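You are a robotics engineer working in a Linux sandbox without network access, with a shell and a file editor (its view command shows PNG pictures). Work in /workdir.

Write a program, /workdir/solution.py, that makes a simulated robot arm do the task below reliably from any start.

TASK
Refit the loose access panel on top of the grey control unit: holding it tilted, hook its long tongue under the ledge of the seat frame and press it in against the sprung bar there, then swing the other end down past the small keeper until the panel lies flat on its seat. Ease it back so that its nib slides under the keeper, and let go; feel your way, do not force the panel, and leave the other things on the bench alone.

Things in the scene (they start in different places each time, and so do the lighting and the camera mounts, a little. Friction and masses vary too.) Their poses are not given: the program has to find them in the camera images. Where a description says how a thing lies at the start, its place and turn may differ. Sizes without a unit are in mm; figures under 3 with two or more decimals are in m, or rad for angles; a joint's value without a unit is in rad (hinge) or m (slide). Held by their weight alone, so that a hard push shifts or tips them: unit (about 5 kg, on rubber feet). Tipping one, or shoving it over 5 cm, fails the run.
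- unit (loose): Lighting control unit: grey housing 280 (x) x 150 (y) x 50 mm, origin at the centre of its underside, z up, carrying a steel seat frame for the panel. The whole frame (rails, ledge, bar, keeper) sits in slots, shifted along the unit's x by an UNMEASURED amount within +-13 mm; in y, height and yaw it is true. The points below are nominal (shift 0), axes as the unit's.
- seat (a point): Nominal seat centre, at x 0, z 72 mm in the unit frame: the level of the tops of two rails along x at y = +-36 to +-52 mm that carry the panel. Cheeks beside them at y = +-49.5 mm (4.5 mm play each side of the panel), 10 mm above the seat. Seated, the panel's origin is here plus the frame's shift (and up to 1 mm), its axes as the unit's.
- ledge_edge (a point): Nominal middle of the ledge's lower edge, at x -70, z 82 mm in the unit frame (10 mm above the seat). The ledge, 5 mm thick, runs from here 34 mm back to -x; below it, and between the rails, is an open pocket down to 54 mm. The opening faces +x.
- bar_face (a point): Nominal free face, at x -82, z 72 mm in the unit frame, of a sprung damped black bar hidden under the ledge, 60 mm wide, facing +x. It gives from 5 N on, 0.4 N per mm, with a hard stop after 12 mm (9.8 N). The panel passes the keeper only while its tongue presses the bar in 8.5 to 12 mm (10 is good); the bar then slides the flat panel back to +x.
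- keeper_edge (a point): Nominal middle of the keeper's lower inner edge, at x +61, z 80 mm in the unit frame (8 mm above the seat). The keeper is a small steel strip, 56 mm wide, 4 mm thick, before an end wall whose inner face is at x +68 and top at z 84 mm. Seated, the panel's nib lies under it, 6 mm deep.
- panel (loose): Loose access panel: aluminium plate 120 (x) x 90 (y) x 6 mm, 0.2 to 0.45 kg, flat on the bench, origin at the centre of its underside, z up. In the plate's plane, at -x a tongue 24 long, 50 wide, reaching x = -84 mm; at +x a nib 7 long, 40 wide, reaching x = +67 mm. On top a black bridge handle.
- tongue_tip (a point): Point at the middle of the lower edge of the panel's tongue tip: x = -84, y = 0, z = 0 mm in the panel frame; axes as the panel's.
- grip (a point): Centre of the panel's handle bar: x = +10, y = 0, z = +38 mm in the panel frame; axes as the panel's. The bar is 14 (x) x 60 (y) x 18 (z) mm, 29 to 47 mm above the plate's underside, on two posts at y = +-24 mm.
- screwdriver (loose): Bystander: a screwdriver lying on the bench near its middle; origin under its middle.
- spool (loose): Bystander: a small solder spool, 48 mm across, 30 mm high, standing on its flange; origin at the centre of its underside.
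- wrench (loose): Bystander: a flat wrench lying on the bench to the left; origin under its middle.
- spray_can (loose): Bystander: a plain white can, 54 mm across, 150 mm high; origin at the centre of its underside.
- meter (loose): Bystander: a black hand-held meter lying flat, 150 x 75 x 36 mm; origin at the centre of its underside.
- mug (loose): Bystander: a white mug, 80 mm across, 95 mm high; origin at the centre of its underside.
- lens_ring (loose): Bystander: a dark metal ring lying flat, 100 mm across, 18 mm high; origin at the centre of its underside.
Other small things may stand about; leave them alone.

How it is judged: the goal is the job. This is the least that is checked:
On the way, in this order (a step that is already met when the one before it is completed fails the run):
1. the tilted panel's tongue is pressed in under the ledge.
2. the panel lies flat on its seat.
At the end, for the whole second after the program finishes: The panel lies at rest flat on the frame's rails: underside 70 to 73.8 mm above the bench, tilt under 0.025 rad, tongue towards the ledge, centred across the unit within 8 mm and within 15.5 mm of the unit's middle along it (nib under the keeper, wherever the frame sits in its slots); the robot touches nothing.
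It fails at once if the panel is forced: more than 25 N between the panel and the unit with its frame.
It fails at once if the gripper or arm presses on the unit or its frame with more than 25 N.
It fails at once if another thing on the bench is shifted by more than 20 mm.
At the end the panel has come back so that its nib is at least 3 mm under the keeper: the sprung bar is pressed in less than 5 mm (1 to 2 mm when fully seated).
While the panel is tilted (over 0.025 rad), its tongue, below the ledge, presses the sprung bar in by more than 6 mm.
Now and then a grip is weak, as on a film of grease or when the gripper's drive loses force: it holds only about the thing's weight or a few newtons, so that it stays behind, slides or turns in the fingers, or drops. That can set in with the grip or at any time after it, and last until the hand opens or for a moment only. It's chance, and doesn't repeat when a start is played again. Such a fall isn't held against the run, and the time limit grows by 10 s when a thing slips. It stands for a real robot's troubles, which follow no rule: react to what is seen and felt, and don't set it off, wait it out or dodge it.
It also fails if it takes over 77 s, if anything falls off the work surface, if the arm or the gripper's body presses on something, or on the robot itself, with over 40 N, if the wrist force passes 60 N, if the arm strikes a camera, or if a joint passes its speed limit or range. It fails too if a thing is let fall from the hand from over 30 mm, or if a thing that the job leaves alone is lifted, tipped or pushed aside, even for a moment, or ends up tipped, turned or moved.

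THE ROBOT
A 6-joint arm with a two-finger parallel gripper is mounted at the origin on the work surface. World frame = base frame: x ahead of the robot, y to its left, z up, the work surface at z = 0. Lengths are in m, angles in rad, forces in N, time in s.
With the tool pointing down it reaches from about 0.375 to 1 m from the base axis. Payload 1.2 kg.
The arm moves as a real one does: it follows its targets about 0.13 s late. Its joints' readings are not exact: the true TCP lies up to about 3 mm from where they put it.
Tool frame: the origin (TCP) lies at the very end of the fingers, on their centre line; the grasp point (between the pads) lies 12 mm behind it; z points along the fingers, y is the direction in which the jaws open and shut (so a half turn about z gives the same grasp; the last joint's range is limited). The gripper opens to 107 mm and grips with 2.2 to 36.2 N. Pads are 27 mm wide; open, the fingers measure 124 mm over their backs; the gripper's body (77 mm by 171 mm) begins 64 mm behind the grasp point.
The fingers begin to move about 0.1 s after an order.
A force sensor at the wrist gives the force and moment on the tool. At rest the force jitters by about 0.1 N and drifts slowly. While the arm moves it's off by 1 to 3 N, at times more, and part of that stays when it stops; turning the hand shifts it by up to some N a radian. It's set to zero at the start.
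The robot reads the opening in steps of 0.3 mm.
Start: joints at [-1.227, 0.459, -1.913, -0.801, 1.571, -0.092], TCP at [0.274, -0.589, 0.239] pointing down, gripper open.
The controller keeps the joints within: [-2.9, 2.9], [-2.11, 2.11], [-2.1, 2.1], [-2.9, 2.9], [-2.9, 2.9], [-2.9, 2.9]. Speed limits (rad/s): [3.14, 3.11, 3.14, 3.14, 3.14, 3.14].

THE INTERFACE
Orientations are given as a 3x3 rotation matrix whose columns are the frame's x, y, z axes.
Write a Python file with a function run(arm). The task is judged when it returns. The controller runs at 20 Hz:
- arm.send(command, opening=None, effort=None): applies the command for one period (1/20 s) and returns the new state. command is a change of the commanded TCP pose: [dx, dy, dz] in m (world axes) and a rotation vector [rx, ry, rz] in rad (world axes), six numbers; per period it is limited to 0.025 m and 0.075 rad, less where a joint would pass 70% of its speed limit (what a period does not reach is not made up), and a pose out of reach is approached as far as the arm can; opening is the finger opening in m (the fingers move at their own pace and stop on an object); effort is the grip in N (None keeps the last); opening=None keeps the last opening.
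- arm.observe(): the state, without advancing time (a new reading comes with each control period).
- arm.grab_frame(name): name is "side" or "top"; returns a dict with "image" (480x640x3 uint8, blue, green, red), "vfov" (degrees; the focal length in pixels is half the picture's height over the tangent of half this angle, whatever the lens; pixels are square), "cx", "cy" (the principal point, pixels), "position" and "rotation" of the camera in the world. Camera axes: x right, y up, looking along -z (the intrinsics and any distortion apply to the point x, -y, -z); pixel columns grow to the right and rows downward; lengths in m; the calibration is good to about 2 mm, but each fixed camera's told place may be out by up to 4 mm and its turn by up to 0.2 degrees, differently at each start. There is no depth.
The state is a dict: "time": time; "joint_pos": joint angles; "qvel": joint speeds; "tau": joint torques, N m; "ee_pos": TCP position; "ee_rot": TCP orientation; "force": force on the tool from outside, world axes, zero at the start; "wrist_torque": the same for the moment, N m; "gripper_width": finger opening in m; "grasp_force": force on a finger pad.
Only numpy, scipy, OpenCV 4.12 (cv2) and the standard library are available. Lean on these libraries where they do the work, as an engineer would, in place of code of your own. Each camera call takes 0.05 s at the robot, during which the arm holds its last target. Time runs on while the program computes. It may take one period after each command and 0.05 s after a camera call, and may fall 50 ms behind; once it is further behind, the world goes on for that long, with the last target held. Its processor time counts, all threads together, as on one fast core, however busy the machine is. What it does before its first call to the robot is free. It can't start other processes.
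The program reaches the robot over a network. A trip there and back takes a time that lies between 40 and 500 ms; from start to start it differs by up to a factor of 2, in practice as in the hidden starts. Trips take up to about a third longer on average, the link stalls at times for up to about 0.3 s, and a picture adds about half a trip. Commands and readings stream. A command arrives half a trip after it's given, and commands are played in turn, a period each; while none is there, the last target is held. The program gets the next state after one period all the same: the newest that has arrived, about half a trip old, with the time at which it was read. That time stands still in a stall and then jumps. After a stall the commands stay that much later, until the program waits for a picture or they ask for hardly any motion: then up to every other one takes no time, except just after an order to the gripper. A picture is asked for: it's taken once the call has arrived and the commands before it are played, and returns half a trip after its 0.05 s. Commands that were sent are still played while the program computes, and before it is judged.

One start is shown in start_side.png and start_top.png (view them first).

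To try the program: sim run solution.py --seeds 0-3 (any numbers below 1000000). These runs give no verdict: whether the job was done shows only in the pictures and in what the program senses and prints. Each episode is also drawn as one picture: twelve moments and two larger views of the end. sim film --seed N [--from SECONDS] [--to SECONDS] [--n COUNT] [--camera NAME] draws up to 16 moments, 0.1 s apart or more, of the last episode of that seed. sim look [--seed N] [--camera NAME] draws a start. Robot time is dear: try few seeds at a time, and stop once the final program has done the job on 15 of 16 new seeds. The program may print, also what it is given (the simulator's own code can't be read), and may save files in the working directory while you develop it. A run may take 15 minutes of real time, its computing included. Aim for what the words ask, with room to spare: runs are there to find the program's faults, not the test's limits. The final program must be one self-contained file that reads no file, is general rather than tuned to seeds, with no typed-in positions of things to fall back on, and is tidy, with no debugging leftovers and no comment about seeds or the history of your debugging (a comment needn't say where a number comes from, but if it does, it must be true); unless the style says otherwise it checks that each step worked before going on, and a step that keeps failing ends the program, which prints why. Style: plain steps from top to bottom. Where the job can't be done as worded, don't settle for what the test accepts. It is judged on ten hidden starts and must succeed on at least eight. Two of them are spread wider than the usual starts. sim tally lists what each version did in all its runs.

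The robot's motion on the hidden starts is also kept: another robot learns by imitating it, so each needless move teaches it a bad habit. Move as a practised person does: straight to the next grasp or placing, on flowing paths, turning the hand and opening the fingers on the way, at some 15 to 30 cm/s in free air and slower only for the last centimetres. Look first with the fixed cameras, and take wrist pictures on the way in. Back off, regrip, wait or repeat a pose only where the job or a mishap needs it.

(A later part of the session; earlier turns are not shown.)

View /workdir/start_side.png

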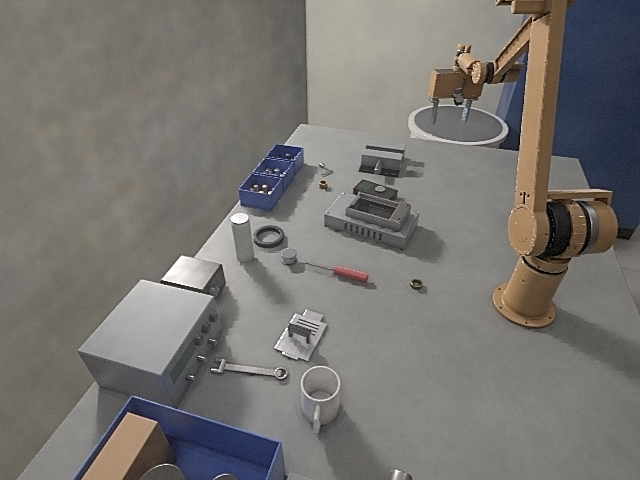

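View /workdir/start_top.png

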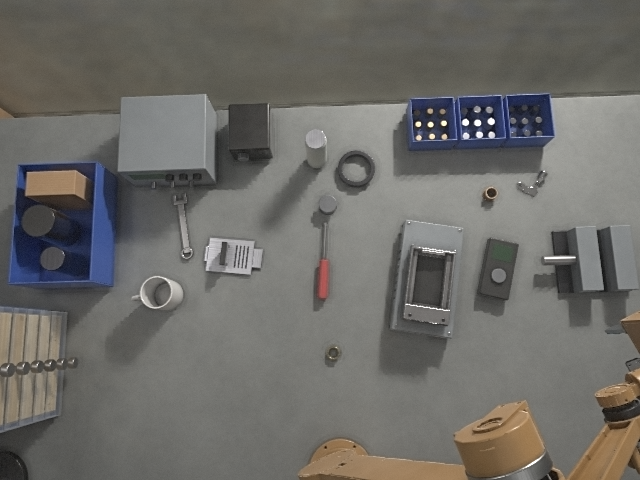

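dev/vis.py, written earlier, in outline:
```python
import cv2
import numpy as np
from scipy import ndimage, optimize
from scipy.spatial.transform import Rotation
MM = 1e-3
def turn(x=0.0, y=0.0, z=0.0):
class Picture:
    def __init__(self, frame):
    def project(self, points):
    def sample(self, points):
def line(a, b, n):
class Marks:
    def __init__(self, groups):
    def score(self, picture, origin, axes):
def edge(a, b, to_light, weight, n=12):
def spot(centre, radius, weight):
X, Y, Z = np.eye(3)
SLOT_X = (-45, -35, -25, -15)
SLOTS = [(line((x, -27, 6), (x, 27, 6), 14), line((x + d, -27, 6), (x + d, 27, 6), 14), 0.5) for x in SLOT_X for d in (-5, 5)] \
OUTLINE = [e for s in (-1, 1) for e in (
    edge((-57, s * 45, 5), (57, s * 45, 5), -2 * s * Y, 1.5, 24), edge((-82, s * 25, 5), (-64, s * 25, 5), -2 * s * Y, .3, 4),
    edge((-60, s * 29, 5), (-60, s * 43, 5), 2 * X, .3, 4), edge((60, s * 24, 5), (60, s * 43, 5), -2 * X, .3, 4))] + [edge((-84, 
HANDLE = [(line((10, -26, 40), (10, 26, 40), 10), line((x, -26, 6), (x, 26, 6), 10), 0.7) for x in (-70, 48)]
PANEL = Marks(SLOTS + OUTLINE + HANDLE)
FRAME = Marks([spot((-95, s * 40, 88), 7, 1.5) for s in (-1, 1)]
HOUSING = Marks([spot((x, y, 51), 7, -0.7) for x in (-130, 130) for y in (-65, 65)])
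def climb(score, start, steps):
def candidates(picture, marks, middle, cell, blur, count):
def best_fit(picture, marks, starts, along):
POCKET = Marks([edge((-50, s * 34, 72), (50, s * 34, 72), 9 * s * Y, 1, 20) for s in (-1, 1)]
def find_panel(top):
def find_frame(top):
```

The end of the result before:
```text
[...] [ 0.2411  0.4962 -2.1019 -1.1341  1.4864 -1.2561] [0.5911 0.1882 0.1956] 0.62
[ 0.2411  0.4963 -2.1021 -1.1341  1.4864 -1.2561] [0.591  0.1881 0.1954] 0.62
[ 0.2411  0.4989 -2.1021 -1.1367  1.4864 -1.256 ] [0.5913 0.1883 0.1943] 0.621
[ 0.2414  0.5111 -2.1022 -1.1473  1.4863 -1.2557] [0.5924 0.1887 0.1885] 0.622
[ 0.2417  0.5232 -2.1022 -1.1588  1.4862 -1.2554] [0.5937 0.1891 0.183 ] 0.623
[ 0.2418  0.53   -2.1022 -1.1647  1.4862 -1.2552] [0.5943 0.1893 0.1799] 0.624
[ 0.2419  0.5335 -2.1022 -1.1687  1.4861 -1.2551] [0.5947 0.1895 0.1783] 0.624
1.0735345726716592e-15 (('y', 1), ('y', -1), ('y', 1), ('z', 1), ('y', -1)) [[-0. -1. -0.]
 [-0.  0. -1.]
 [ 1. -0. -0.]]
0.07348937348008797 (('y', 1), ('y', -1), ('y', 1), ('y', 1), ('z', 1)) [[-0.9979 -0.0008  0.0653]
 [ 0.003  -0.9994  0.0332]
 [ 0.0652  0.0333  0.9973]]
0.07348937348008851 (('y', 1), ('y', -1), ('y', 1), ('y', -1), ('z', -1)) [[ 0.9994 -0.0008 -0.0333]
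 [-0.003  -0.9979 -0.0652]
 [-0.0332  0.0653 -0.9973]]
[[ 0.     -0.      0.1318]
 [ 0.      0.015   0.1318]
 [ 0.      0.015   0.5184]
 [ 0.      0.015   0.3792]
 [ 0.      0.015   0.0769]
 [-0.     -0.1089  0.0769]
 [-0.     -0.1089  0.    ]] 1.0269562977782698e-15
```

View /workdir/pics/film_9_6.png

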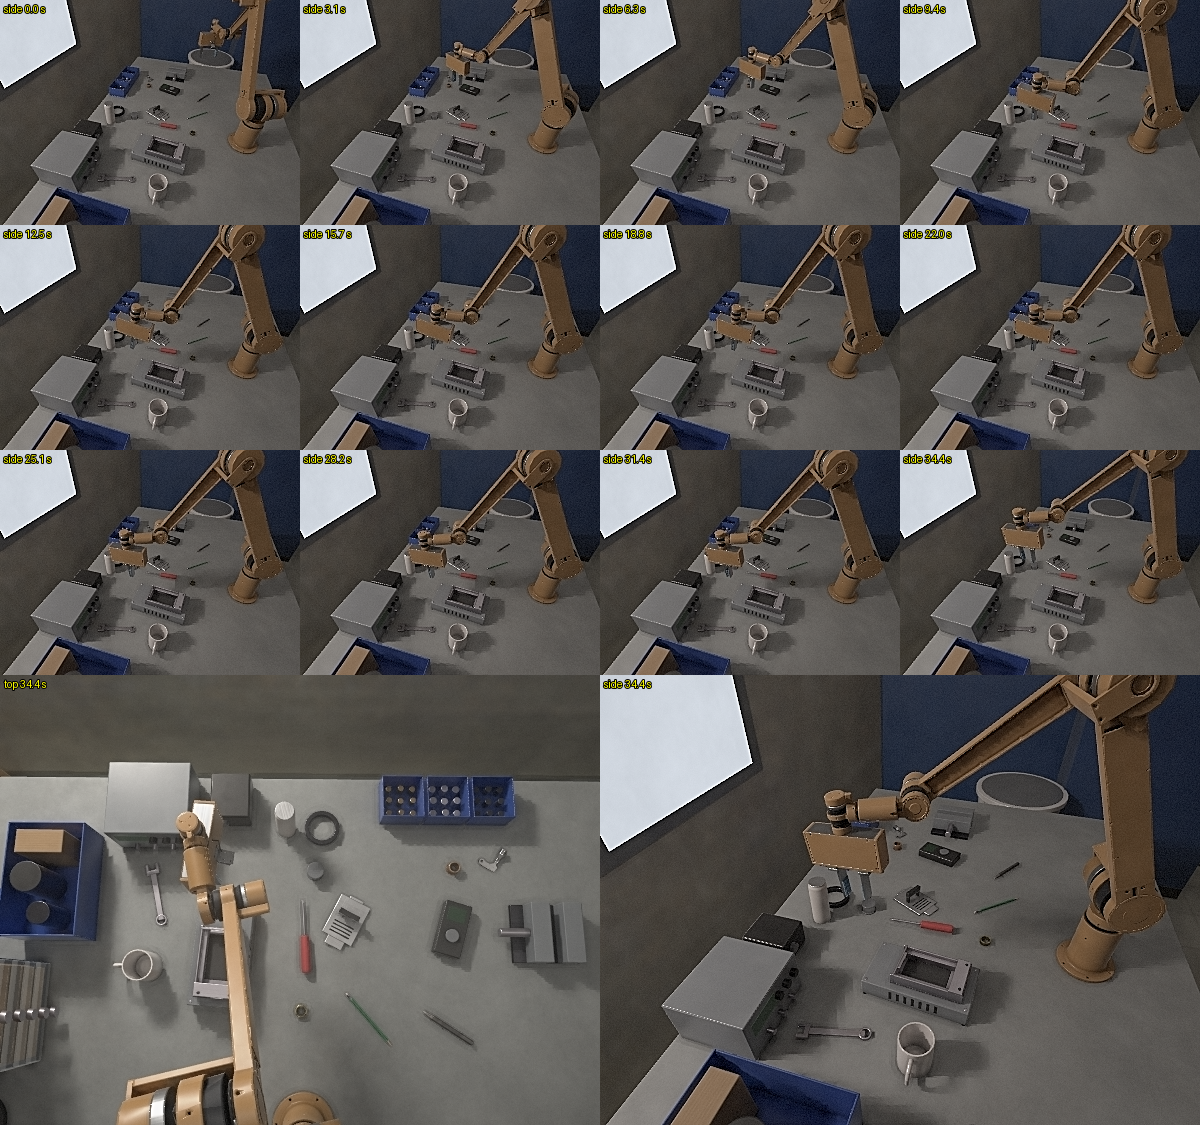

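```bash
cd /workdir; for s in $(seq 100 159); do echo $s; done | xargs -P4 -I{} sim look --seed {} --camera top >/dev/null; ls pics | head -20; python3 -c "
import cv2,glob
print([ (f,cv2.imread(f).shape) for f in glob.glob('pics/look_10*')][:3])"
```

```bash
cd /workdir; cat > dev/exp2.py <<'E'
import numpy as np, pickle
from scipy.spatial.transform import Rotation as Ro
from scipy.optimize import least_squares
np.set_printoptions(precision=3,suppress=True,linewidth=170)
AX=np.array([(0,0,1),(0,1,0),(0,-1,0),(0,1,0),(0,0,1),(0,-1,0)],float)
LK=np.array([(0,.06,.2636),(0,0,.5184),(0,0,.3792),(0,0,.1538),(0,0,0),(0,-.2178,0)])
T=np.array([[0,-1,0],[0,0,-1],[1,0,0.]])
def fk(q):
    p=np.zeros(3);R=np.eye(3)
    for r,l in zip(Ro.from_rotvec(AX*q[:,None]).as_matrix(),LK): R=R@r; p=p+R@l
    return p,R@T
def ik(p,R,q0):
    def e(q):
        a,B=fk(q); return np.r_[a-p,.3*Ro.from_matrix(B@R.T).as_rotvec()]
    return least_squares(e,q0,method='lm').x
def run(arm):
    s=arm.observe(); q0=s['joint_pos']; print(fk(q0)[0]-s['ee_pos'])
    R1=Ro.from_euler('z',np.pi/2).as_matrix()@np.diag([1.,-1,-1])
    q1=ik(np.array([.55,0,.2]),R1,np.array([0,.8,-1.4,2.5,-1.57,1.5])); print(q1)
    cp,cR=fk(q0)
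    def go(p,R):
        nonlocal cp,cR
        s=arm.send(np.r_[p-cp,Ro.from_matrix(R@cR.T).as_rotvec()]); cp,cR=p,R; return s
    for i in range(6): s=go(cp,cR)
    print(s['ee_pos']-cp,s['joint_pos'])
    N=90
    for i in range(N+14):
        u=min(1,(i+1)/N); u=u*u*(3-2*u); q=q0+(q1-q0)*u
        s=go(*fk(q))
        if i%3==0: print(round(s['time'],2),q,s['joint_pos'],s['force'])
    print('err',(s['ee_pos']-cp)*1e3,Ro.from_matrix(s['ee_rot']@cR.T).as_rotvec())
    if s['joint_pos'][4]>0: return
    p0=cp.copy()
    for i in range(120):
        s=go(p0+[min(i,110)*.001,0,0],R1)
        if i%5==0: print(s['joint_pos'],(s['ee_pos']-cp)*1e3,s['tau'],s['force'])
E
sim run dev/exp2.py --seeds 6
```

```text
all_side.png
all_top.png
film_9_6.png
look_1.png
look_10.png
look_11.png
look_12.png
look_13.png
look_14.png
look_15.png
look_16.png
look_17.png
look_18.png
look_19.png
look_2.png
look_20.png
look_21.png
look_22.png
look_23.png
look_24.png
[('pics/look_10.png', (480, 640, 3))]
```

```text
seed 6: ran (12.85 s)
  peaks (forces smoothed over 0.04 s; joint_speed as a share of its limit): {'wrist_N': 0.61, 'joint_speed': 0.46}
  printed:
    [ 0. -0. -0.]
    [-0.109  0.818 -1.308  2.586 -1.571  1.461]
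    [-0.  0.  0.] [-1.227  0.459 -1.913 -0.8    1.571 -0.092]
    0.32 [-1.227  0.459 -1.913 -0.799  1.57  -0.092] [-1.227  0.459 -1.913 -0.8    1.571 -0.092] [-0.012 -0.062 -0.085]
    0.47 [-1.221  0.461 -1.91  -0.781  1.553 -0.083] [-1.227  0.459 -1.913 -0.8    1.571 -0.092] [-0.128  0.042 -0.078]
    0.62 [-1.208  0.465 -1.903 -0.742  1.517 -0.066] [-1.225  0.459 -1.912 -0.791  1.561 -0.088] [ 0.128 -0.381  0.593]
    0.77 [-1.189  0.471 -1.893 -0.684  1.463 -0.039] [-1.215  0.462 -1.906 -0.761  1.534 -0.075] [-0.72  -0.337  0.895]
    0.92 [-1.164  0.479 -1.879 -0.609  1.393 -0.004] [-1.199  0.467 -1.897 -0.713  1.489 -0.052] [ 0.024 -0.148 -0.358]
    0.95 [-1.134  0.489 -1.863 -0.517  1.308  0.037] [-1.194  0.469 -1.895 -0.7    1.477 -0.046] [-0.601  0.766 -0.433]
    1.22 [-1.099  0.5   -1.844 -0.411  1.21   0.086] [-1.156  0.481 -1.875 -0.59   1.376  0.003] [ 0.173  0.372 -0.008]
    1.37 [-1.06   0.513 -1.823 -0.292  1.099  0.141] [-1.147  0.484 -1.869 -0.554  1.341  0.021] [-0.852 -0.43   0.184]
    1.52 [-1.017  0.527 -1.799 -0.161  0.978  0.201] [-1.117  0.493 -1.853 -0.464  1.257  0.062] [-1.026 -0.835  0.679]
    1.67 [-0.97   0.542 -1.774 -0.021  0.848  0.265] [-1.08   0.505 -1.833 -0.352  1.154  0.113] [-2.322  0.222  0.048]
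    1.82 [-0.921  0.558 -1.747  0.128  0.709  0.334] [-1.039  0.519 -1.811 -0.227  1.038  0.17 ] [-2.336  0.479 -0.448]
    1.97 [-0.869  0.574 -1.72   0.284  0.564  0.405] [-0.994  0.533 -1.787 -0.092  0.912  0.232] [-3.01   0.13  -0.737]
    2.12 [-0.816  0.591 -1.691  0.446  0.414  0.48 ] [-0.946  0.548 -1.761  0.053  0.778  0.298] [-3.918  0.301 -0.298]
    2.27 [-0.761  0.609 -1.661  0.612  0.261  0.556] [-0.896  0.564 -1.734  0.205  0.636  0.368] [-4.25   0.415 -0.058]
    2.42 [-0.706  0.627 -1.631  0.78   0.105  0.633] [-0.843  0.581 -1.706  0.363  0.489  0.44 ] [-4.884 -0.063  0.182]
    2.57 [-0.65   0.645 -1.601  0.949 -0.052  0.71 ] [-0.789  0.598 -1.677  0.525  0.336  0.514] [-5.291 -1.2    2.122]
    2.71 [-0.594  0.663 -1.571  1.118 -0.209  0.788] [-0.737  0.614 -1.65   0.678  0.19   0.582] [-6.769 -1.481  0.39 ]
    2.87 [-0.539  0.68  -1.541  1.285 -0.364  0.864] [-0.679  0.627 -1.633  0.817  0.03   0.636] [-8.269 -3.042  1.815]
    3.02 [-0.485  0.698 -1.512  1.448 -0.515  0.939] [-0.626  0.652 -1.585  1.023 -0.116  0.745] [-8.091 -4.218  2.308]
    3.17 [-0.433  0.714 -1.483  1.606 -0.662  1.012] [-0.57   0.675 -1.55   1.205 -0.269  0.835] [-7.281 -4.102  3.165]
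    3.32 [-0.383  0.73  -1.456  1.758 -0.802  1.081] [-0.514  0.693 -1.52   1.373 -0.42   0.915] [-7.337 -6.062  3.272]
    3.47 [-0.335  0.746 -1.431  1.901 -0.936  1.147] [-0.46   0.71  -1.492  1.535 -0.569  0.99 ] [-6.719 -7.192  3.518]
    3.62 [-0.291  0.76  -1.407  2.035 -1.06   1.209] [-0.407  0.726 -1.466  1.691 -0.712  1.062] [-6.842 -8.223  3.   ]
    3.73 [-0.25   0.773 -1.385  2.158 -1.174  1.265] [-0.368  0.738 -1.446  1.807 -0.819  1.116] [-5.883 -8.942  1.664]
    3.92 [-0.214  0.785 -1.365  2.269 -1.277  1.316] [-0.311  0.756 -1.417  1.978 -0.978  1.194] [-5.659 -7.967  0.817]
    4.05 [-0.182  0.795 -1.348  2.365 -1.366  1.36 ] [-0.273  0.767 -1.398  2.093 -1.085  1.247] [-6.127 -8.837  1.344]
    4.2 [-0.155  0.804 -1.333  2.446 -1.441  1.398] [-0.233  0.779 -1.378  2.211 -1.195  1.301] [-4.873 -8.304  0.804]
    4.37 [-0.134  0.81  -1.322  2.51  -1.501  1.427] [-0.195  0.791 -1.358  2.327 -1.304  1.353] [-4.904 -7.163  0.606]
    4.51 [-0.119  0.815 -1.314  2.555 -1.543  1.448] [-0.167  0.8   -1.343  2.411 -1.382  1.391] [-6.208 -9.153  0.817]
    4.67 [-0.111  0.818 -1.309  2.581 -1.566  1.459] [-0.141  0.808 -1.33   2.488 -1.454  1.425] [-5.949 -8.908  1.175]
    4.81 [-0.109  0.818 -1.308  2.586 -1.571  1.461] [-0.124  0.813 -1.32   2.54  -1.503  1.449] [-5.281 -8.088  0.248]
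    4.97 [-0.109  0.818 -1.308  2.586 -1.571  1.461] [-0.111  0.817 -1.314  2.579 -1.539  1.466] [-5.813 -8.158  0.387]
    5.11 [-0.109  0.818 -1.308  2.586 -1.571  1.461] [-0.107  0.819 -1.311  2.593 -1.552  1.472] [-5.56  -8.356 -0.264]
    5.27 [-0.109  0.818 -1.308  2.586 -1.571  1.461] [-0.106  0.819 -1.311  2.596 -1.555  1.473] [-6.243 -8.67   0.072]
    5.42 [-0.109  0.818 -1.308  2.586 -1.571  1.461] [-0.106  0.819 -1.311  2.596 -1.555  1.473] [-6.361 -8.372  0.109]
    err [-3.767 -1.374  1.06 ] [-0.015  0.015 -0.009]
    [-0.106  0.819 -1.311  2.596 -1.555  1.473] [-3.773 -1.332  1.065] [  1.084 -23.887   6.469   2.179  -0.094   0.094] [-6.016 -8.291  0.284]
    [-0.106  0.82  -1.308  2.598 -1.555  1.474] [-7.985 -1.21   1.194] [  1.15  -22.398   6.834   2.204  -0.056   0.066] [-6.542 -8.233  0.571]
    [-0.105  0.829 -1.29   2.608 -1.555  1.474] [-8.217 -1.182  0.882] [  1.063 -24.467   6.57    2.208  -0.07    0.068] [-6.201 -8.422  0.073]
    [-0.104  0.837 -1.271  2.618 -1.555  1.475] [-8.23  -1.183  0.96 ] [  1.121 -24.414   6.614   2.197  -0.039   0.083] [-6.2   -8.078  0.657]
    [-0.103  0.846 -1.252  2.628 -1.555  1.476] [-8.238 -1.184  0.994] [  1.065 -24.653   6.612   2.211  -0.09    0.08 ] [-6.263 -8.225 -0.183]
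    [-0.102  0.855 -1.233  2.639 -1.555  1.477] [-8.244 -1.191  0.997] [  1.062 -24.876   6.705   2.183  -0.096   0.071] [-5.913 -8.004 -0.274]
    [-0.101  0.863 -1.214  2.649 -1.555  1.478] [-8.408 -1.185  1.   ] [  1.095 -25.084   6.751   2.212  -0.042   0.101] [-6.5   -8.077  0.377]
    [-0.1    0.873 -1.193  2.66  -1.555  1.479] [-8.244 -1.183  0.999] [  1.095 -25.284   6.794   2.175  -0.077   0.09 ] [-6.068 -7.964  0.305]
    [-0.099  0.882 -1.173  2.671 -1.555  1.48 ] [-8.239 -1.185  0.995] [  1.096 -25.457   6.854   2.237  -0.095   0.111] [-5.846 -8.573 -0.001]
    [-0.098  0.891 -1.152  2.683 -1.555  1.481] [-8.242 -1.182  0.997] [  1.051 -25.702   6.914   2.186  -0.035   0.081] [-5.792 -8.237  0.524]
    [-0.098  0.901 -1.131  2.694 -1.555  1.482] [-8.241 -1.191  0.998] [  1.073 -25.949   6.95    2.178  -0.06    0.092] [-5.924 -8.212  0.054]
    [-0.097  0.911 -1.11   2.706 -1.555  1.482] [-8.236 -1.181  1.002] [  1.107 -26.145   7.006   2.194  -0.081   0.1  ] [-5.877 -8.286 -0.018]
    [-0.096  0.92  -1.089  2.717 -1.555  1.483] [-8.237 -1.181  1.007] [  1.082 -26.35    7.033   2.194  -0.075   0.095] [-6.052 -7.926  0.339]
    [-0.095  0.93  -1.067  2.729 -1.555  1.484] [-8.243 -1.185  0.994] [  1.079 -26.595   7.05    2.171  -0.077   0.068] [-6.114 -8.085  0.346]
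    [-0.094  0.94  -1.046  2.741 -1.555  1.485] [-8.574 -1.185  1.   ] [  1.022 -26.787   7.134   2.21   -0.048   0.09 ] [-5.855 -7.728  0.341]
    [-0.094  0.951 -1.022  2.754 -1.555  1.485] [-8.402 -1.184  1.006] [  1.052 -27.002   7.176   2.194  -0.032   0.061] [-6.056 -8.597 -0.115]
    [-0.093  0.961 -0.999  2.766 -1.555  1.486] [-8.575 -1.184  0.999] [  1.082 -27.182   7.179   2.192  -0.08    0.072] [-5.933 -8.733  0.051]
    [-0.092  0.972 -0.974  2.78  -1.555  1.487] [-8.238 -1.185  0.994] [  1.102 -27.404   7.24    2.187  -0.068   0.103] [-6.168 -8.346  0.042]
    [-0.091  0.983 -0.95   2.793 -1.555  1.488] [-8.403 -1.188  1.004] [  1.09  -27.625   7.274   2.213  -0.065   0.103] [-6.152 -7.978 -0.032]
    [-0.091  0.995 -0.925  2.807 -1.555  1.488] [-8.237 -1.179  0.995] [  1.057 -27.843   7.336   2.209  -0.067   0.12 ] [-5.91  -8.118  0.042]
    [-0.09   1.005 -0.902  2.819 -1.555  1.489] [-8.902 -1.186  0.997] [  1.07  -28.031   7.354   2.201  -0.064   0.089] [-6.005 -7.77   0.269]
    [-0.089  1.015 -0.879  2.832 -1.555  1.49 ] [-9.467 -1.179  0.87 ] [  1.097 -27.295   7.935   2.222  -0.091   0.123] [-6.752 -8.401  0.001]
    [-0.089  1.026 -0.854  2.846 -1.555  1.49 ] [-9.718 -1.18   1.057] [  1.068 -28.517   7.486   2.209  -0.08    0.102] [-6.541 -8.177  0.25 ]
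    [-0.088  1.039 -0.826  2.861 -1.555  1.491] [-4.796 -1.19   0.904] [  0.998 -30.505   6.701   2.107  -0.085   0.08 ] [-5.816 -8.668  0.374]
seed 6 drawn, picture: /workdir/pics/film_10_6.png
1 run
```

```bash
cd /workdir; cat > dev/tl.py <<'E'
import pickle,sys,time,glob; sys.path.insert(0,'dev')
from vis import *
cv2.setNumThreads(0)
fr=pickle.load(open('data/c0.pkl','rb'))[0]['top']
fr['position']=np.array([.325,.027,1.33]); fr['rotation']=turn(y=-0.19)@turn(z=-np.pi/2)
rows=[];th=[]
for i in range(2,62):
    fr['image']=cv2.imread(f'pics/look_{i}.png'); top=Picture(fr); f=find_panel(top); g,h=find_frame(top)
    rows.append([f[0],*f[1][:2],np.degrees(f[1][2]),np.hypot(*f[1][:2]),g,h[0],*h[1][:2],np.degrees(h[1][2]),np.hypot(*h[1][:2]),h[1][3]*1e3])
    im=fr['image'].copy()
    for p,pts,z in((f[1],[(-84,0),(-60,45),(60,45),(60,-45),(-60,-45)],6),(h[1],[(-104,53),(70,53),(70,-53),(-104,-53),(-120,0)],85)):
        P=np.array([(*q,z) for q in pts])*MM@turn(z=p[2]).T+[p[0],p[1],0]; cv2.polylines(im,[top.project(P).round().astype(np.int32)],True,(0,255,0))
    th.append(cv2.resize(im[120:370,140:520],None,fx=.8,fy=.8,interpolation=cv2.INTER_AREA))
np.set_printoptions(precision=2,suppress=True,linewidth=150,threshold=10000); r=np.array(rows); print(r.min(0));print(r.max(0)); print(np.sort(r[:,0]),np.sort(r[:,5]),np.sort(r[:,4]),np.sort(r[:,10]),np.sort(r[:,3]))
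cv2.imwrite('pics/r.png',np.vstack([np.hstack(th[k:k+6]) for k in range(0,60,6)]))
E
python3 dev/tl.py
```

View /workdir/pics/r.png

View /workdir/pics/film_10_6.png

```text
[   7.13    0.43   -0.3  -180.19    0.48    3.68    5.33    0.43   -0.32 -184.55    0.49  -16.12]
[ 10.98   0.67   0.31 174.43   0.73   5.73   7.63   0.66   0.3   18.1    0.67  18.31]
[ 7.13  7.71  8.25  8.5   8.51  8.55  8.58  8.64  8.66  8.69  8.73  8.75  8.75  8.76  8.81  8.82  8.82  8.84  8.95  9.02  9.03  9.05  9.08  9.09
  9.11  9.25  9.25  9.31  9.32  9.34  9.34  9.35  9.42  9.47  9.5   9.5   9.52  9.54  9.55  9.66  9.68  9.9   9.97 10.   10.03 10.03 10.03 10.1
 10.3  10.35 10.36 10.41 10.46 10.48 10.53 10.53 10.65 10.67 10.94 10.98] [3.68 4.88 4.95 4.96 5.01 5.03 5.03 5.1  5.1  5.15 5.2  5.21 5.21 5.22 5.26 5.3  5.3  5.31 5.33 5.34 5.36 5.36 5.36 5.38 5.39 5.39 5.39 5.39 5.4
 5.4  5.43 5.44 5.46 5.46 5.47 5.48 5.48 5.49 5.5  5.51 5.51 5.52 5.53 5.53 5.54 5.56 5.6  5.61 5.61 5.64 5.64 5.64 5.66 5.68 5.68 5.69 5.69 5.7
 5.7  5.73] [0.48 0.48 0.49 0.49 0.5  0.5  0.5  0.51 0.51 0.51 0.51 0.51 0.51 0.52 0.52 0.52 0.52 0.54 0.54 0.54 0.55 0.55 0.56 0.56 0.56 0.56 0.57 0.57 0.57
 0.57 0.58 0.58 0.58 0.59 0.59 0.59 0.6  0.6  0.6  0.6  0.61 0.61 0.61 0.62 0.62 0.62 0.63 0.63 0.63 0.63 0.64 0.65 0.65 0.66 0.67 0.68 0.7  0.7
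 0.7  0.73] [0.49 0.5  0.52 0.52 0.52 0.52 0.53 0.53 0.53 0.53 0.53 0.54 0.54 0.54 0.54 0.55 0.56 0.56 0.57 0.57 0.57 0.57 0.58 0.58 0.59 0.59 0.59 0.59 0.6
 0.6  0.6  0.6  0.6  0.6  0.6  0.61 0.61 0.61 0.61 0.62 0.62 0.62 0.62 0.62 0.62 0.63 0.63 0.63 0.63 0.63 0.64 0.64 0.64 0.64 0.64 0.65 0.66 0.66
 0.67 0.67] [-180.19 -175.41 -175.17 -158.76 -152.15 -148.28 -141.75 -141.31 -131.98 -125.53 -118.23 -116.16 -103.59 -103.45  -90.78  -90.3   -88.    -85.12
  -84.15  -81.51  -80.72  -76.01  -71.59  -70.12  -67.58  -67.08  -60.19  -56.82  -53.66  -35.75  -21.34  -14.71  -11.54   -6.19   -4.91    6.13
   15.41   22.14   23.05   27.75   40.94   41.24   42.14   52.28   53.94   60.4    63.03   76.13   80.05   81.01   90.13   90.56   93.05  103.
  106.19  109.91  131.26  132.46  169.96  174.43]
```

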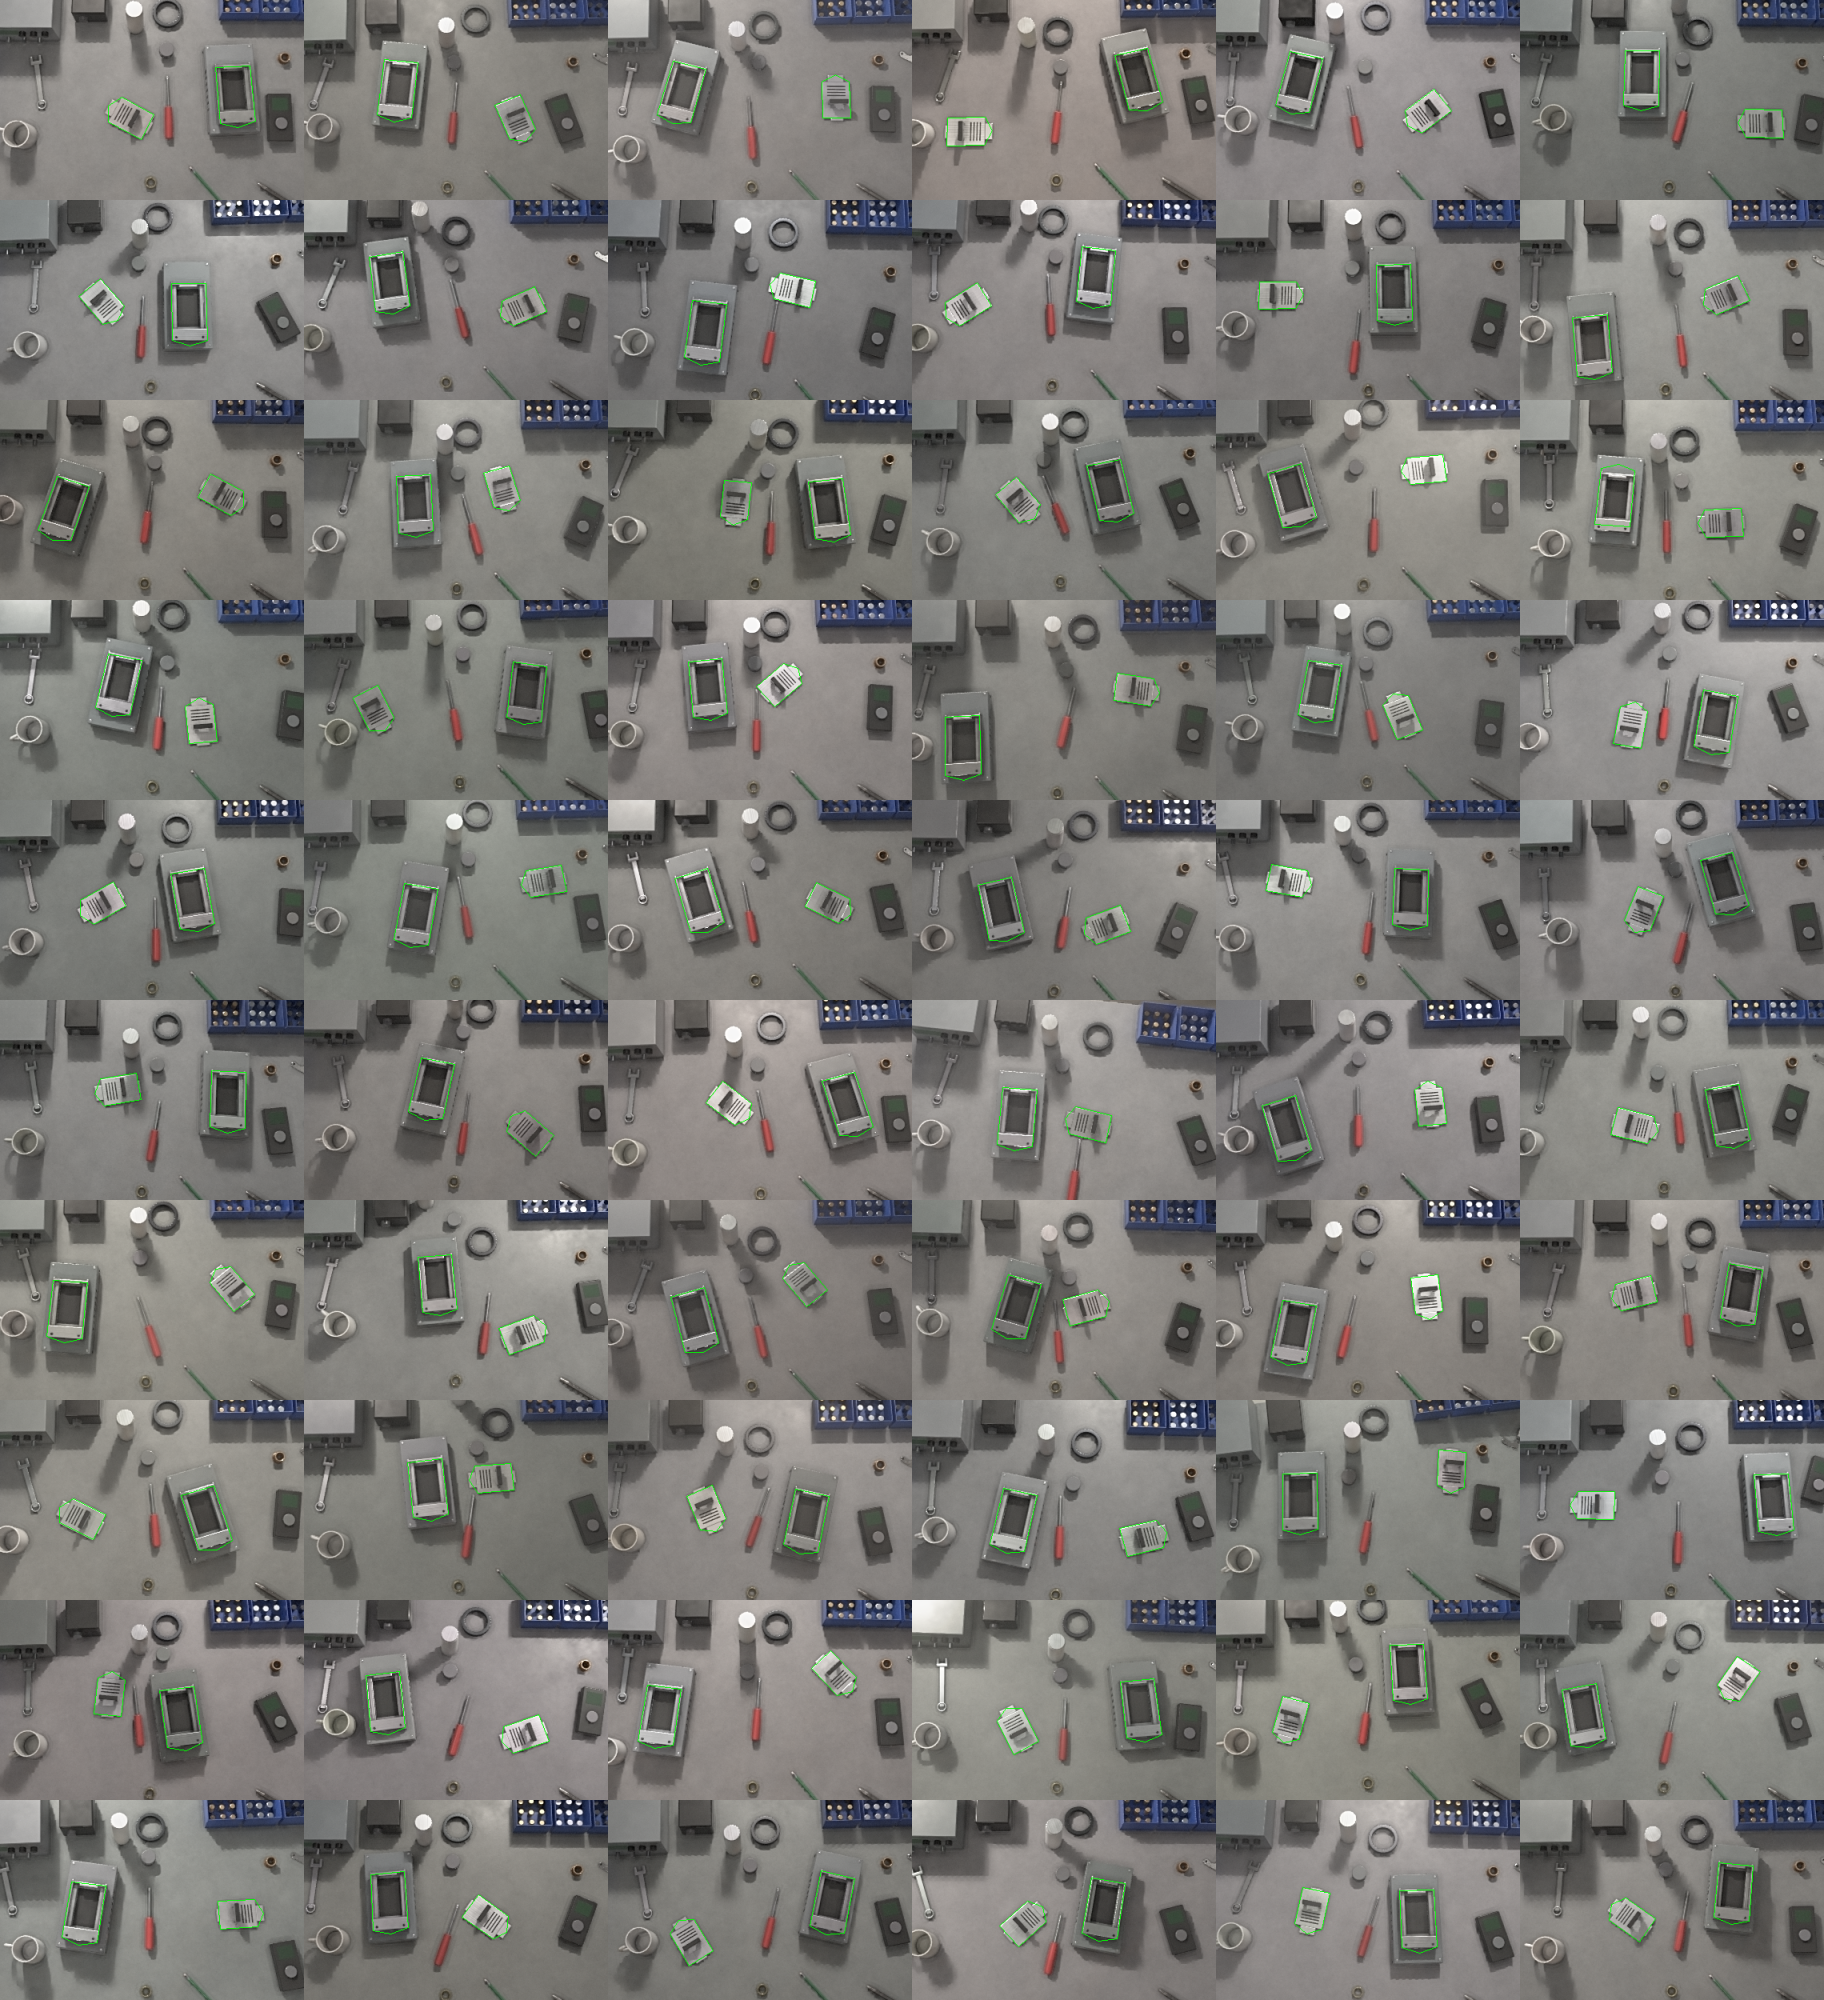

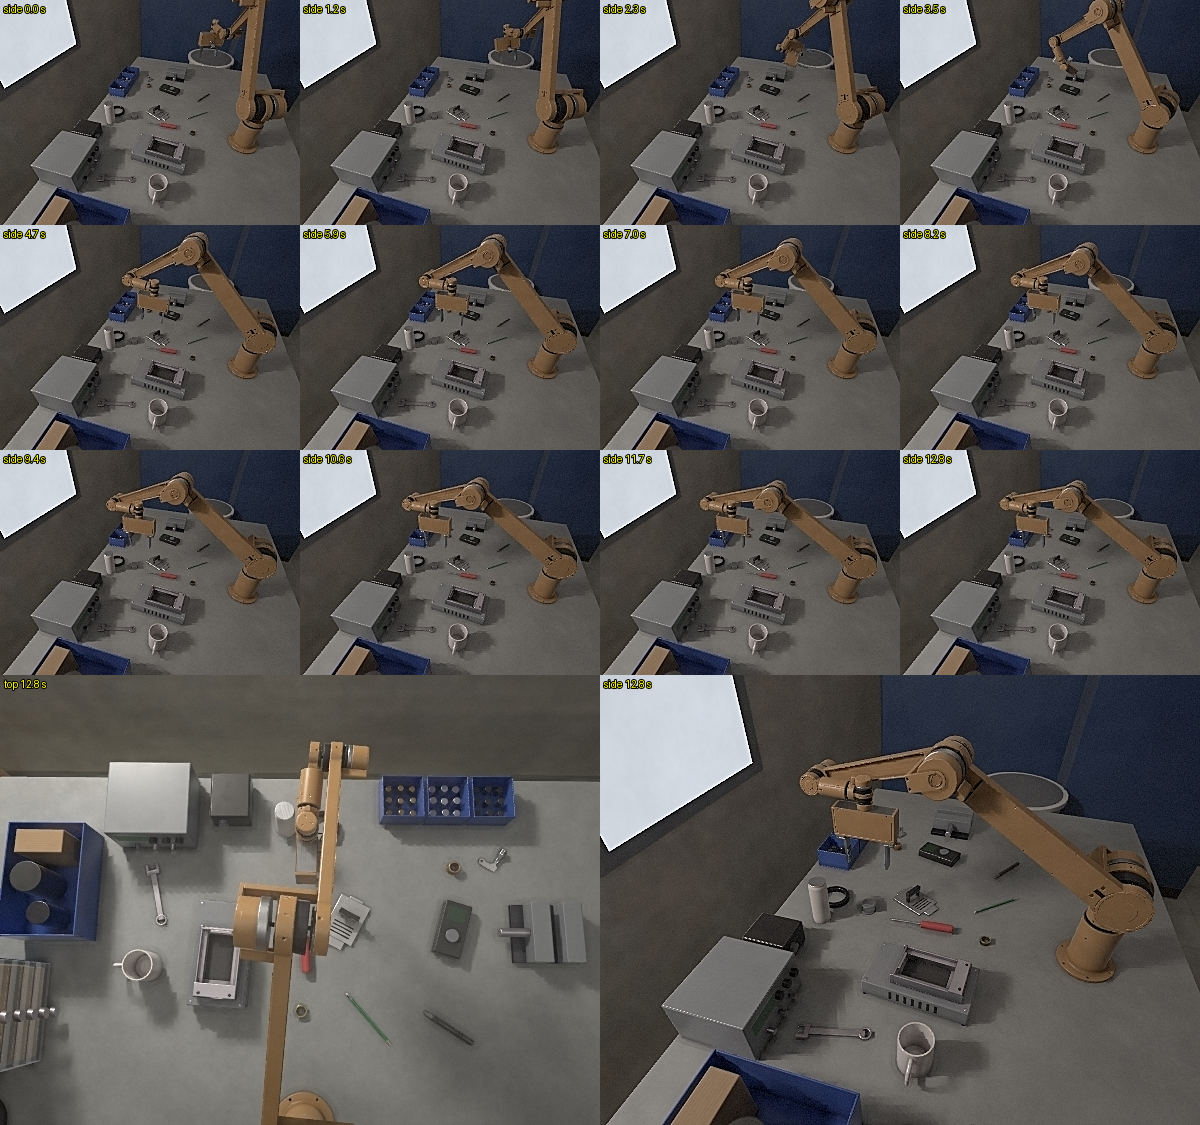

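```bash
cd /workdir; cat > dev/mot.py <<'E'

DT = 0.05
AXES = np.array([Z, Y, -Y, Y, Z, -Y])
SHOULDER, SIDESTEP, UPPER, FORE, WRIST, HAND = 0.2636, 0.06, 0.5184, 0.3792, 0.1538, 0.2178
LINKS = np.array([SHOULDER * Z + SIDESTEP * Y, UPPER * Z, FORE * Z, WRIST * Z, 0 * Z, -HAND * Y])
FLANGE = np.array([Z, -X, -Y]).T
LIMITS = np.array([2.9, 2.11, 2.1, 2.9, 2.9, 2.9]) - 0.03
OUTWARD, INWARD = 1, -1


def forward(joints):
    pos, rot = np.zeros(3), np.eye(3)
    for step, link in zip(Rotation.from_rotvec(AXES * joints[:, None]).as_matrix(), LINKS):
        rot = rot @ step
        pos = pos + rot @ link
    return pos, rot @ FLANGE


def inverse(pos, rot, wrist):
    centre = pos - HAND * rot[:, 2]
    base = np.arctan2(centre[1], centre[0]) - np.arcsin(SIDESTEP / np.hypot(*centre[:2]))
    centre, pointing = centre @ turn(z=base), rot[:, 2] @ turn(z=base)
    bend = wrist * np.arccos(-pointing[1])
    pitch = np.arctan2(-wrist * pointing[2], wrist * pointing[0]) % (2 * np.pi)
    out, up = centre[0] - WRIST * np.sin(pitch), centre[2] - SHOULDER - WRIST * np.cos(pitch)
    cosine = (out ** 2 + up ** 2 - UPPER ** 2 - FORE ** 2) / (2 * UPPER * FORE)
    if abs(cosine) > 0.95:
        return None
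    elbow = np.arccos(cosine)
    lean = np.arctan2(out, up) - np.arctan2(FORE * np.sin(elbow), UPPER + FORE * cosine)
    joints = np.array([base, lean, -elbow, pitch - lean - elbow, bend, 0])
    rest = forward(joints)[1].T @ rot
    joints[5] = np.arctan2(rest[1, 0], rest[0, 0])
    return joints if np.all(abs(joints) < LIMITS) else None


def rotvec(rot):
    return Rotation.from_matrix(rot).as_rotvec()


def blend(points, times, width):
    knots = np.r_[0, np.cumsum(times)]
    ticks = np.arange(-width, np.ceil(knots[-1] / DT) + width + 1) * DT
    path = np.stack([np.interp(ticks, knots, c) for c in np.transpose(points)], 1)
    for _ in range(2):
        path = ndimage.uniform_filter1d(path, width, axis=0, mode="nearest")
    return path[2:-1]

LOG=[];PICS=[];INFO={}
class Hand:
    def __init__(self, arm):
        self.arm = arm
        self.state = arm.observe()
        self.pos, self.rot = self.state["ee_pos"], self.state["ee_rot"]
        self.sent = [(self.pos, self.rot)] * 24
        self.lost_pos, self.lost_rot = np.zeros(3), np.eye(3)
        self.tag = ''

    def go(self, pos, rot, **grip):
        self.pos, self.rot = pos, rot
        new, old = (pos - self.lost_pos, rot @ self.lost_rot.T), self.sent[-1]
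        self.state = self.arm.send(np.r_[new[0] - old[0], rotvec(new[1] @ old[1].T)], **grip)
        self.sent = self.sent[1:] + [new]
        LOG.append(dict(self.state, cp=pos, cr=rot, tag=self.tag, lost=self.lost_pos.copy(), lr=rotvec(self.lost_rot)))

    def track(self):
        pos, rot = (np.array(part) for part in zip(*self.sent))
        gaps = np.c_[self.state["ee_pos"] - pos - self.lost_pos,
                     0.2 * rotvec((rot @ self.lost_rot).transpose(0, 2, 1) @ self.state["ee_rot"])]
        a, d = gaps[:-1], np.diff(gaps, axis=0)
        gaps = a + d * np.clip(-(a * d).sum(1) / ((d * d).sum(1) + 1e-12), 0, 1)[:, None]
        gap = 0.25 * gaps[np.linalg.norm(gaps, axis=1).argmin()]
        self.lost_pos = self.lost_pos + gap[:3]
        self.lost_rot = self.lost_rot @ Rotation.from_rotvec(gap[3:] / 0.2).as_matrix()

    def hold(self, n, **k):
        for _ in range(n): self.go(self.pos, self.rot, **k)

    def travel(self, stops, speeds, **grip):
        stops = [inverse(self.pos, self.rot, np.sign(self.state["joint_pos"][4]))] + stops
        times = []
        for a, b, speed in zip(stops, stops[1:], speeds):
            pos, rot = (np.array(part) for part in zip(*map(forward, np.linspace(a, b, 9))))
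            times.append(max(np.linalg.norm(np.diff(pos, axis=0), axis=1).sum() / speed, abs(b - a).max() / 1.7,
                             8 * np.linalg.norm(rotvec(rot[1:] @ rot[:-1].transpose(0, 2, 1)), axis=1).max() / 1.35))
        print(np.round(times,2))
        for joints in blend(stops, times, 6):
            self.go(*forward(joints), **grip)
            self.track()
E
cat > dev/exp3_body.py <<'E'
import pickle, os
def run(arm):
    try: main(arm)
    finally:
        name=f"{abs(INFO['P'][0]*1e3):.0f}{abs(INFO['P'][1]*1e3):.0f}"
        pickle.dump((LOG,PICS,INFO),open(f'/workdir/data/e{name}.pkl','wb')); print('log',name)
def main(arm):
    cv2.setNumThreads(0)
    h = Hand(arm)
    def snap():
        fr={n:arm.grab_frame(n) for n in ('top','side')}; PICS.append((fr,dict(h.state),h.tag)); return fr
    top = Picture(snap()['top'])
    _, P = find_panel(top); _, (_, U) = find_frame(top)
    print(P, U); INFO.update(P=P,U=U)
    TCP = np.array([10, 0, 26]) * MM
    def tool(q):
        R = turn(y=-q[4], z=q[3]); return q[:3] + R @ TCP, R @ G
    best=None
    for side in (1,-1):
        G = turn(z=side*np.pi/2) @ np.diag([1., -1, -1])
        j=inverse(*tool(np.r_[P[:2],0,P[2],0]),INWARD); k=inverse(*tool(np.r_[U[:2],.07,U[2],0]),INWARD)
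        if j is not None and k is not None and (best is None or abs(j[5]-k[5])<best[0]): best=abs(j[5]-k[5]),G
    G=best[1]
    INFO.update(G=G,TCP=TCP)
    def J(q):
        p,R=tool(q)
        while (j:=inverse(p,R,INWARD)) is None: p=p*[.99,.99,1]
        return j
    def play(pts, times, w=3, stop=None, **k):
        for q in blend(pts, times, w):
            h.go(*tool(q), **k)
            if stop and stop(): return q
        return q
    h.tag='reach'
    pp=lambda z: np.r_[P[:2], z, P[2], 0]
    h.travel([J(pp(z)) for z in (.15,.08,.02,0)],[.3,.22,.18,.08], opening=0.05)
    for i in range(3): h.hold(1); h.track()
    h.tag='close'; h.hold(16, opening=0, effort=36)
    yu=U[2]; Ru = turn(z=yu); ou = np.r_[U[:2], 0]
    def at(xe, y, ze, th):
        return np.r_[ou + Ru @ (np.array([xe + 60*np.cos(th), y, ze + 60*np.sin(th)]) * MM), yu, th]
    th = 0.22
    hover = at(-32, 0, 100, th)
    h.tag='carry'
    h.travel([J(pp(.08)),J(pp(.165)),J(at(-32,0,170,th)),J(hover)],[.18,.25,.28,.15])
    h.tag='hover'; h.hold(8); snap(); h.hold(2)
    f0 = h.state['force'].copy()
    h.tag='down'
    q = play([hover, at(-32,0,86,th), at(-32,0,66,th)], [0.7, 4], stop=lambda: (h.state['force']-f0)[2] > 3)
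    h.hold(10)
    ze = (q[2]/MM - 60*np.sin(th))
    print('ze', ze, h.state['force']-f0)
    if ze > 77: snap(); return
    h.tag='in'
    q = play([q, at(-34,0,ze+3.5,th), at(-52,0,ze+3.5,th), at(-78,0,ze+3.5,th)], [0.4, 0.8, 4], stop=lambda: (h.state['force']-f0)@Ru[:,0] > 12)
    h.hold(10); snap()
    xe = (q[:3]-ou)@Ru[:,0]/MM - 60*np.cos(th)
    print('xe', xe)
    h.tag='swing'
    xs = xe + 4
    q = play([q, at(xs,0,ze+3.5,th), at(xs,0,ze+3.5,0), at(xs,0,ze-2,0)], [0.4, 3, 1.5], stop=lambda: (h.state['force']-f0)[2] > 7)
    h.hold(10)
    print(q, h.state['force']-f0)
    h.tag='back'
    q = play([q, q+[0,0,.001,0,0], q+np.r_[Ru[:,0]*0.014+[0,0,.001],0,0]], [0.2,2.], 3, stop=lambda: (h.state['force']-f0)@Ru[:,0] < -4)
    h.hold(10); h.tag='open'; h.hold(8, opening=0.045)
    play([q, q+[0,0,.08,0,0]],[0.6]); h.hold(5); snap()
E
cat dev/vis.py dev/mot.py dev/exp3_body.py > dev/exp3.py; python3 -c "
exec(open('dev/exp3.py').read())
for q in ([-1.227, 0.459, -1.913, -0.801, 1.571, -0.092],[-0.109,  0.818, -1.308 , 2.586 ,-1.471 , 1.461]):
  q=np.array(q);print(forward(q)[0],inverse(*forward(q),np.sign(q[4])))
print(FLANGE)" && sim run dev/exp3.py --seeds 6
```

```text
[ 0.27471108 -0.58917986  0.23817298] [-1.227  0.459 -1.913 -0.801  1.571 -0.092]
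[ 0.54776494 -0.02141489  0.20136214] [-0.109  0.818 -1.308  2.586 -1.471  1.461]
[[ 0. -1. -0.]
 [ 0. -0. -1.]
 [ 1. -0. -0.]]
seed 6: ran (30.27 s, 0.28 s of it while the program computed)
  peaks (forces smoothed over 0.04 s; joint_speed as a share of its limit): {'wrist_N': 17.24, 'joint_speed': 0.44}
  printed:
    [ 0.53518492 -0.11653068 -0.48055793] [ 0.42364705  0.22289469 -0.07215793 -0.01125326]
    [3.25 0.32 0.33 0.25]
    [0.44 0.34 1.29 0.47]
    ze 75.49999999999969 [ 2.64320592 -0.29697243  9.72455954]
    xe -77.85555555555639
    [ 4.09827553e-01  2.23893612e-01  7.66166667e-02 -7.21579272e-02
     -2.38524478e-17] [14.6437698  -0.0567407  11.12167362]
    log 535117
seed 6 drawn, picture: /workdir/pics/film_11_6.png
1 run
```

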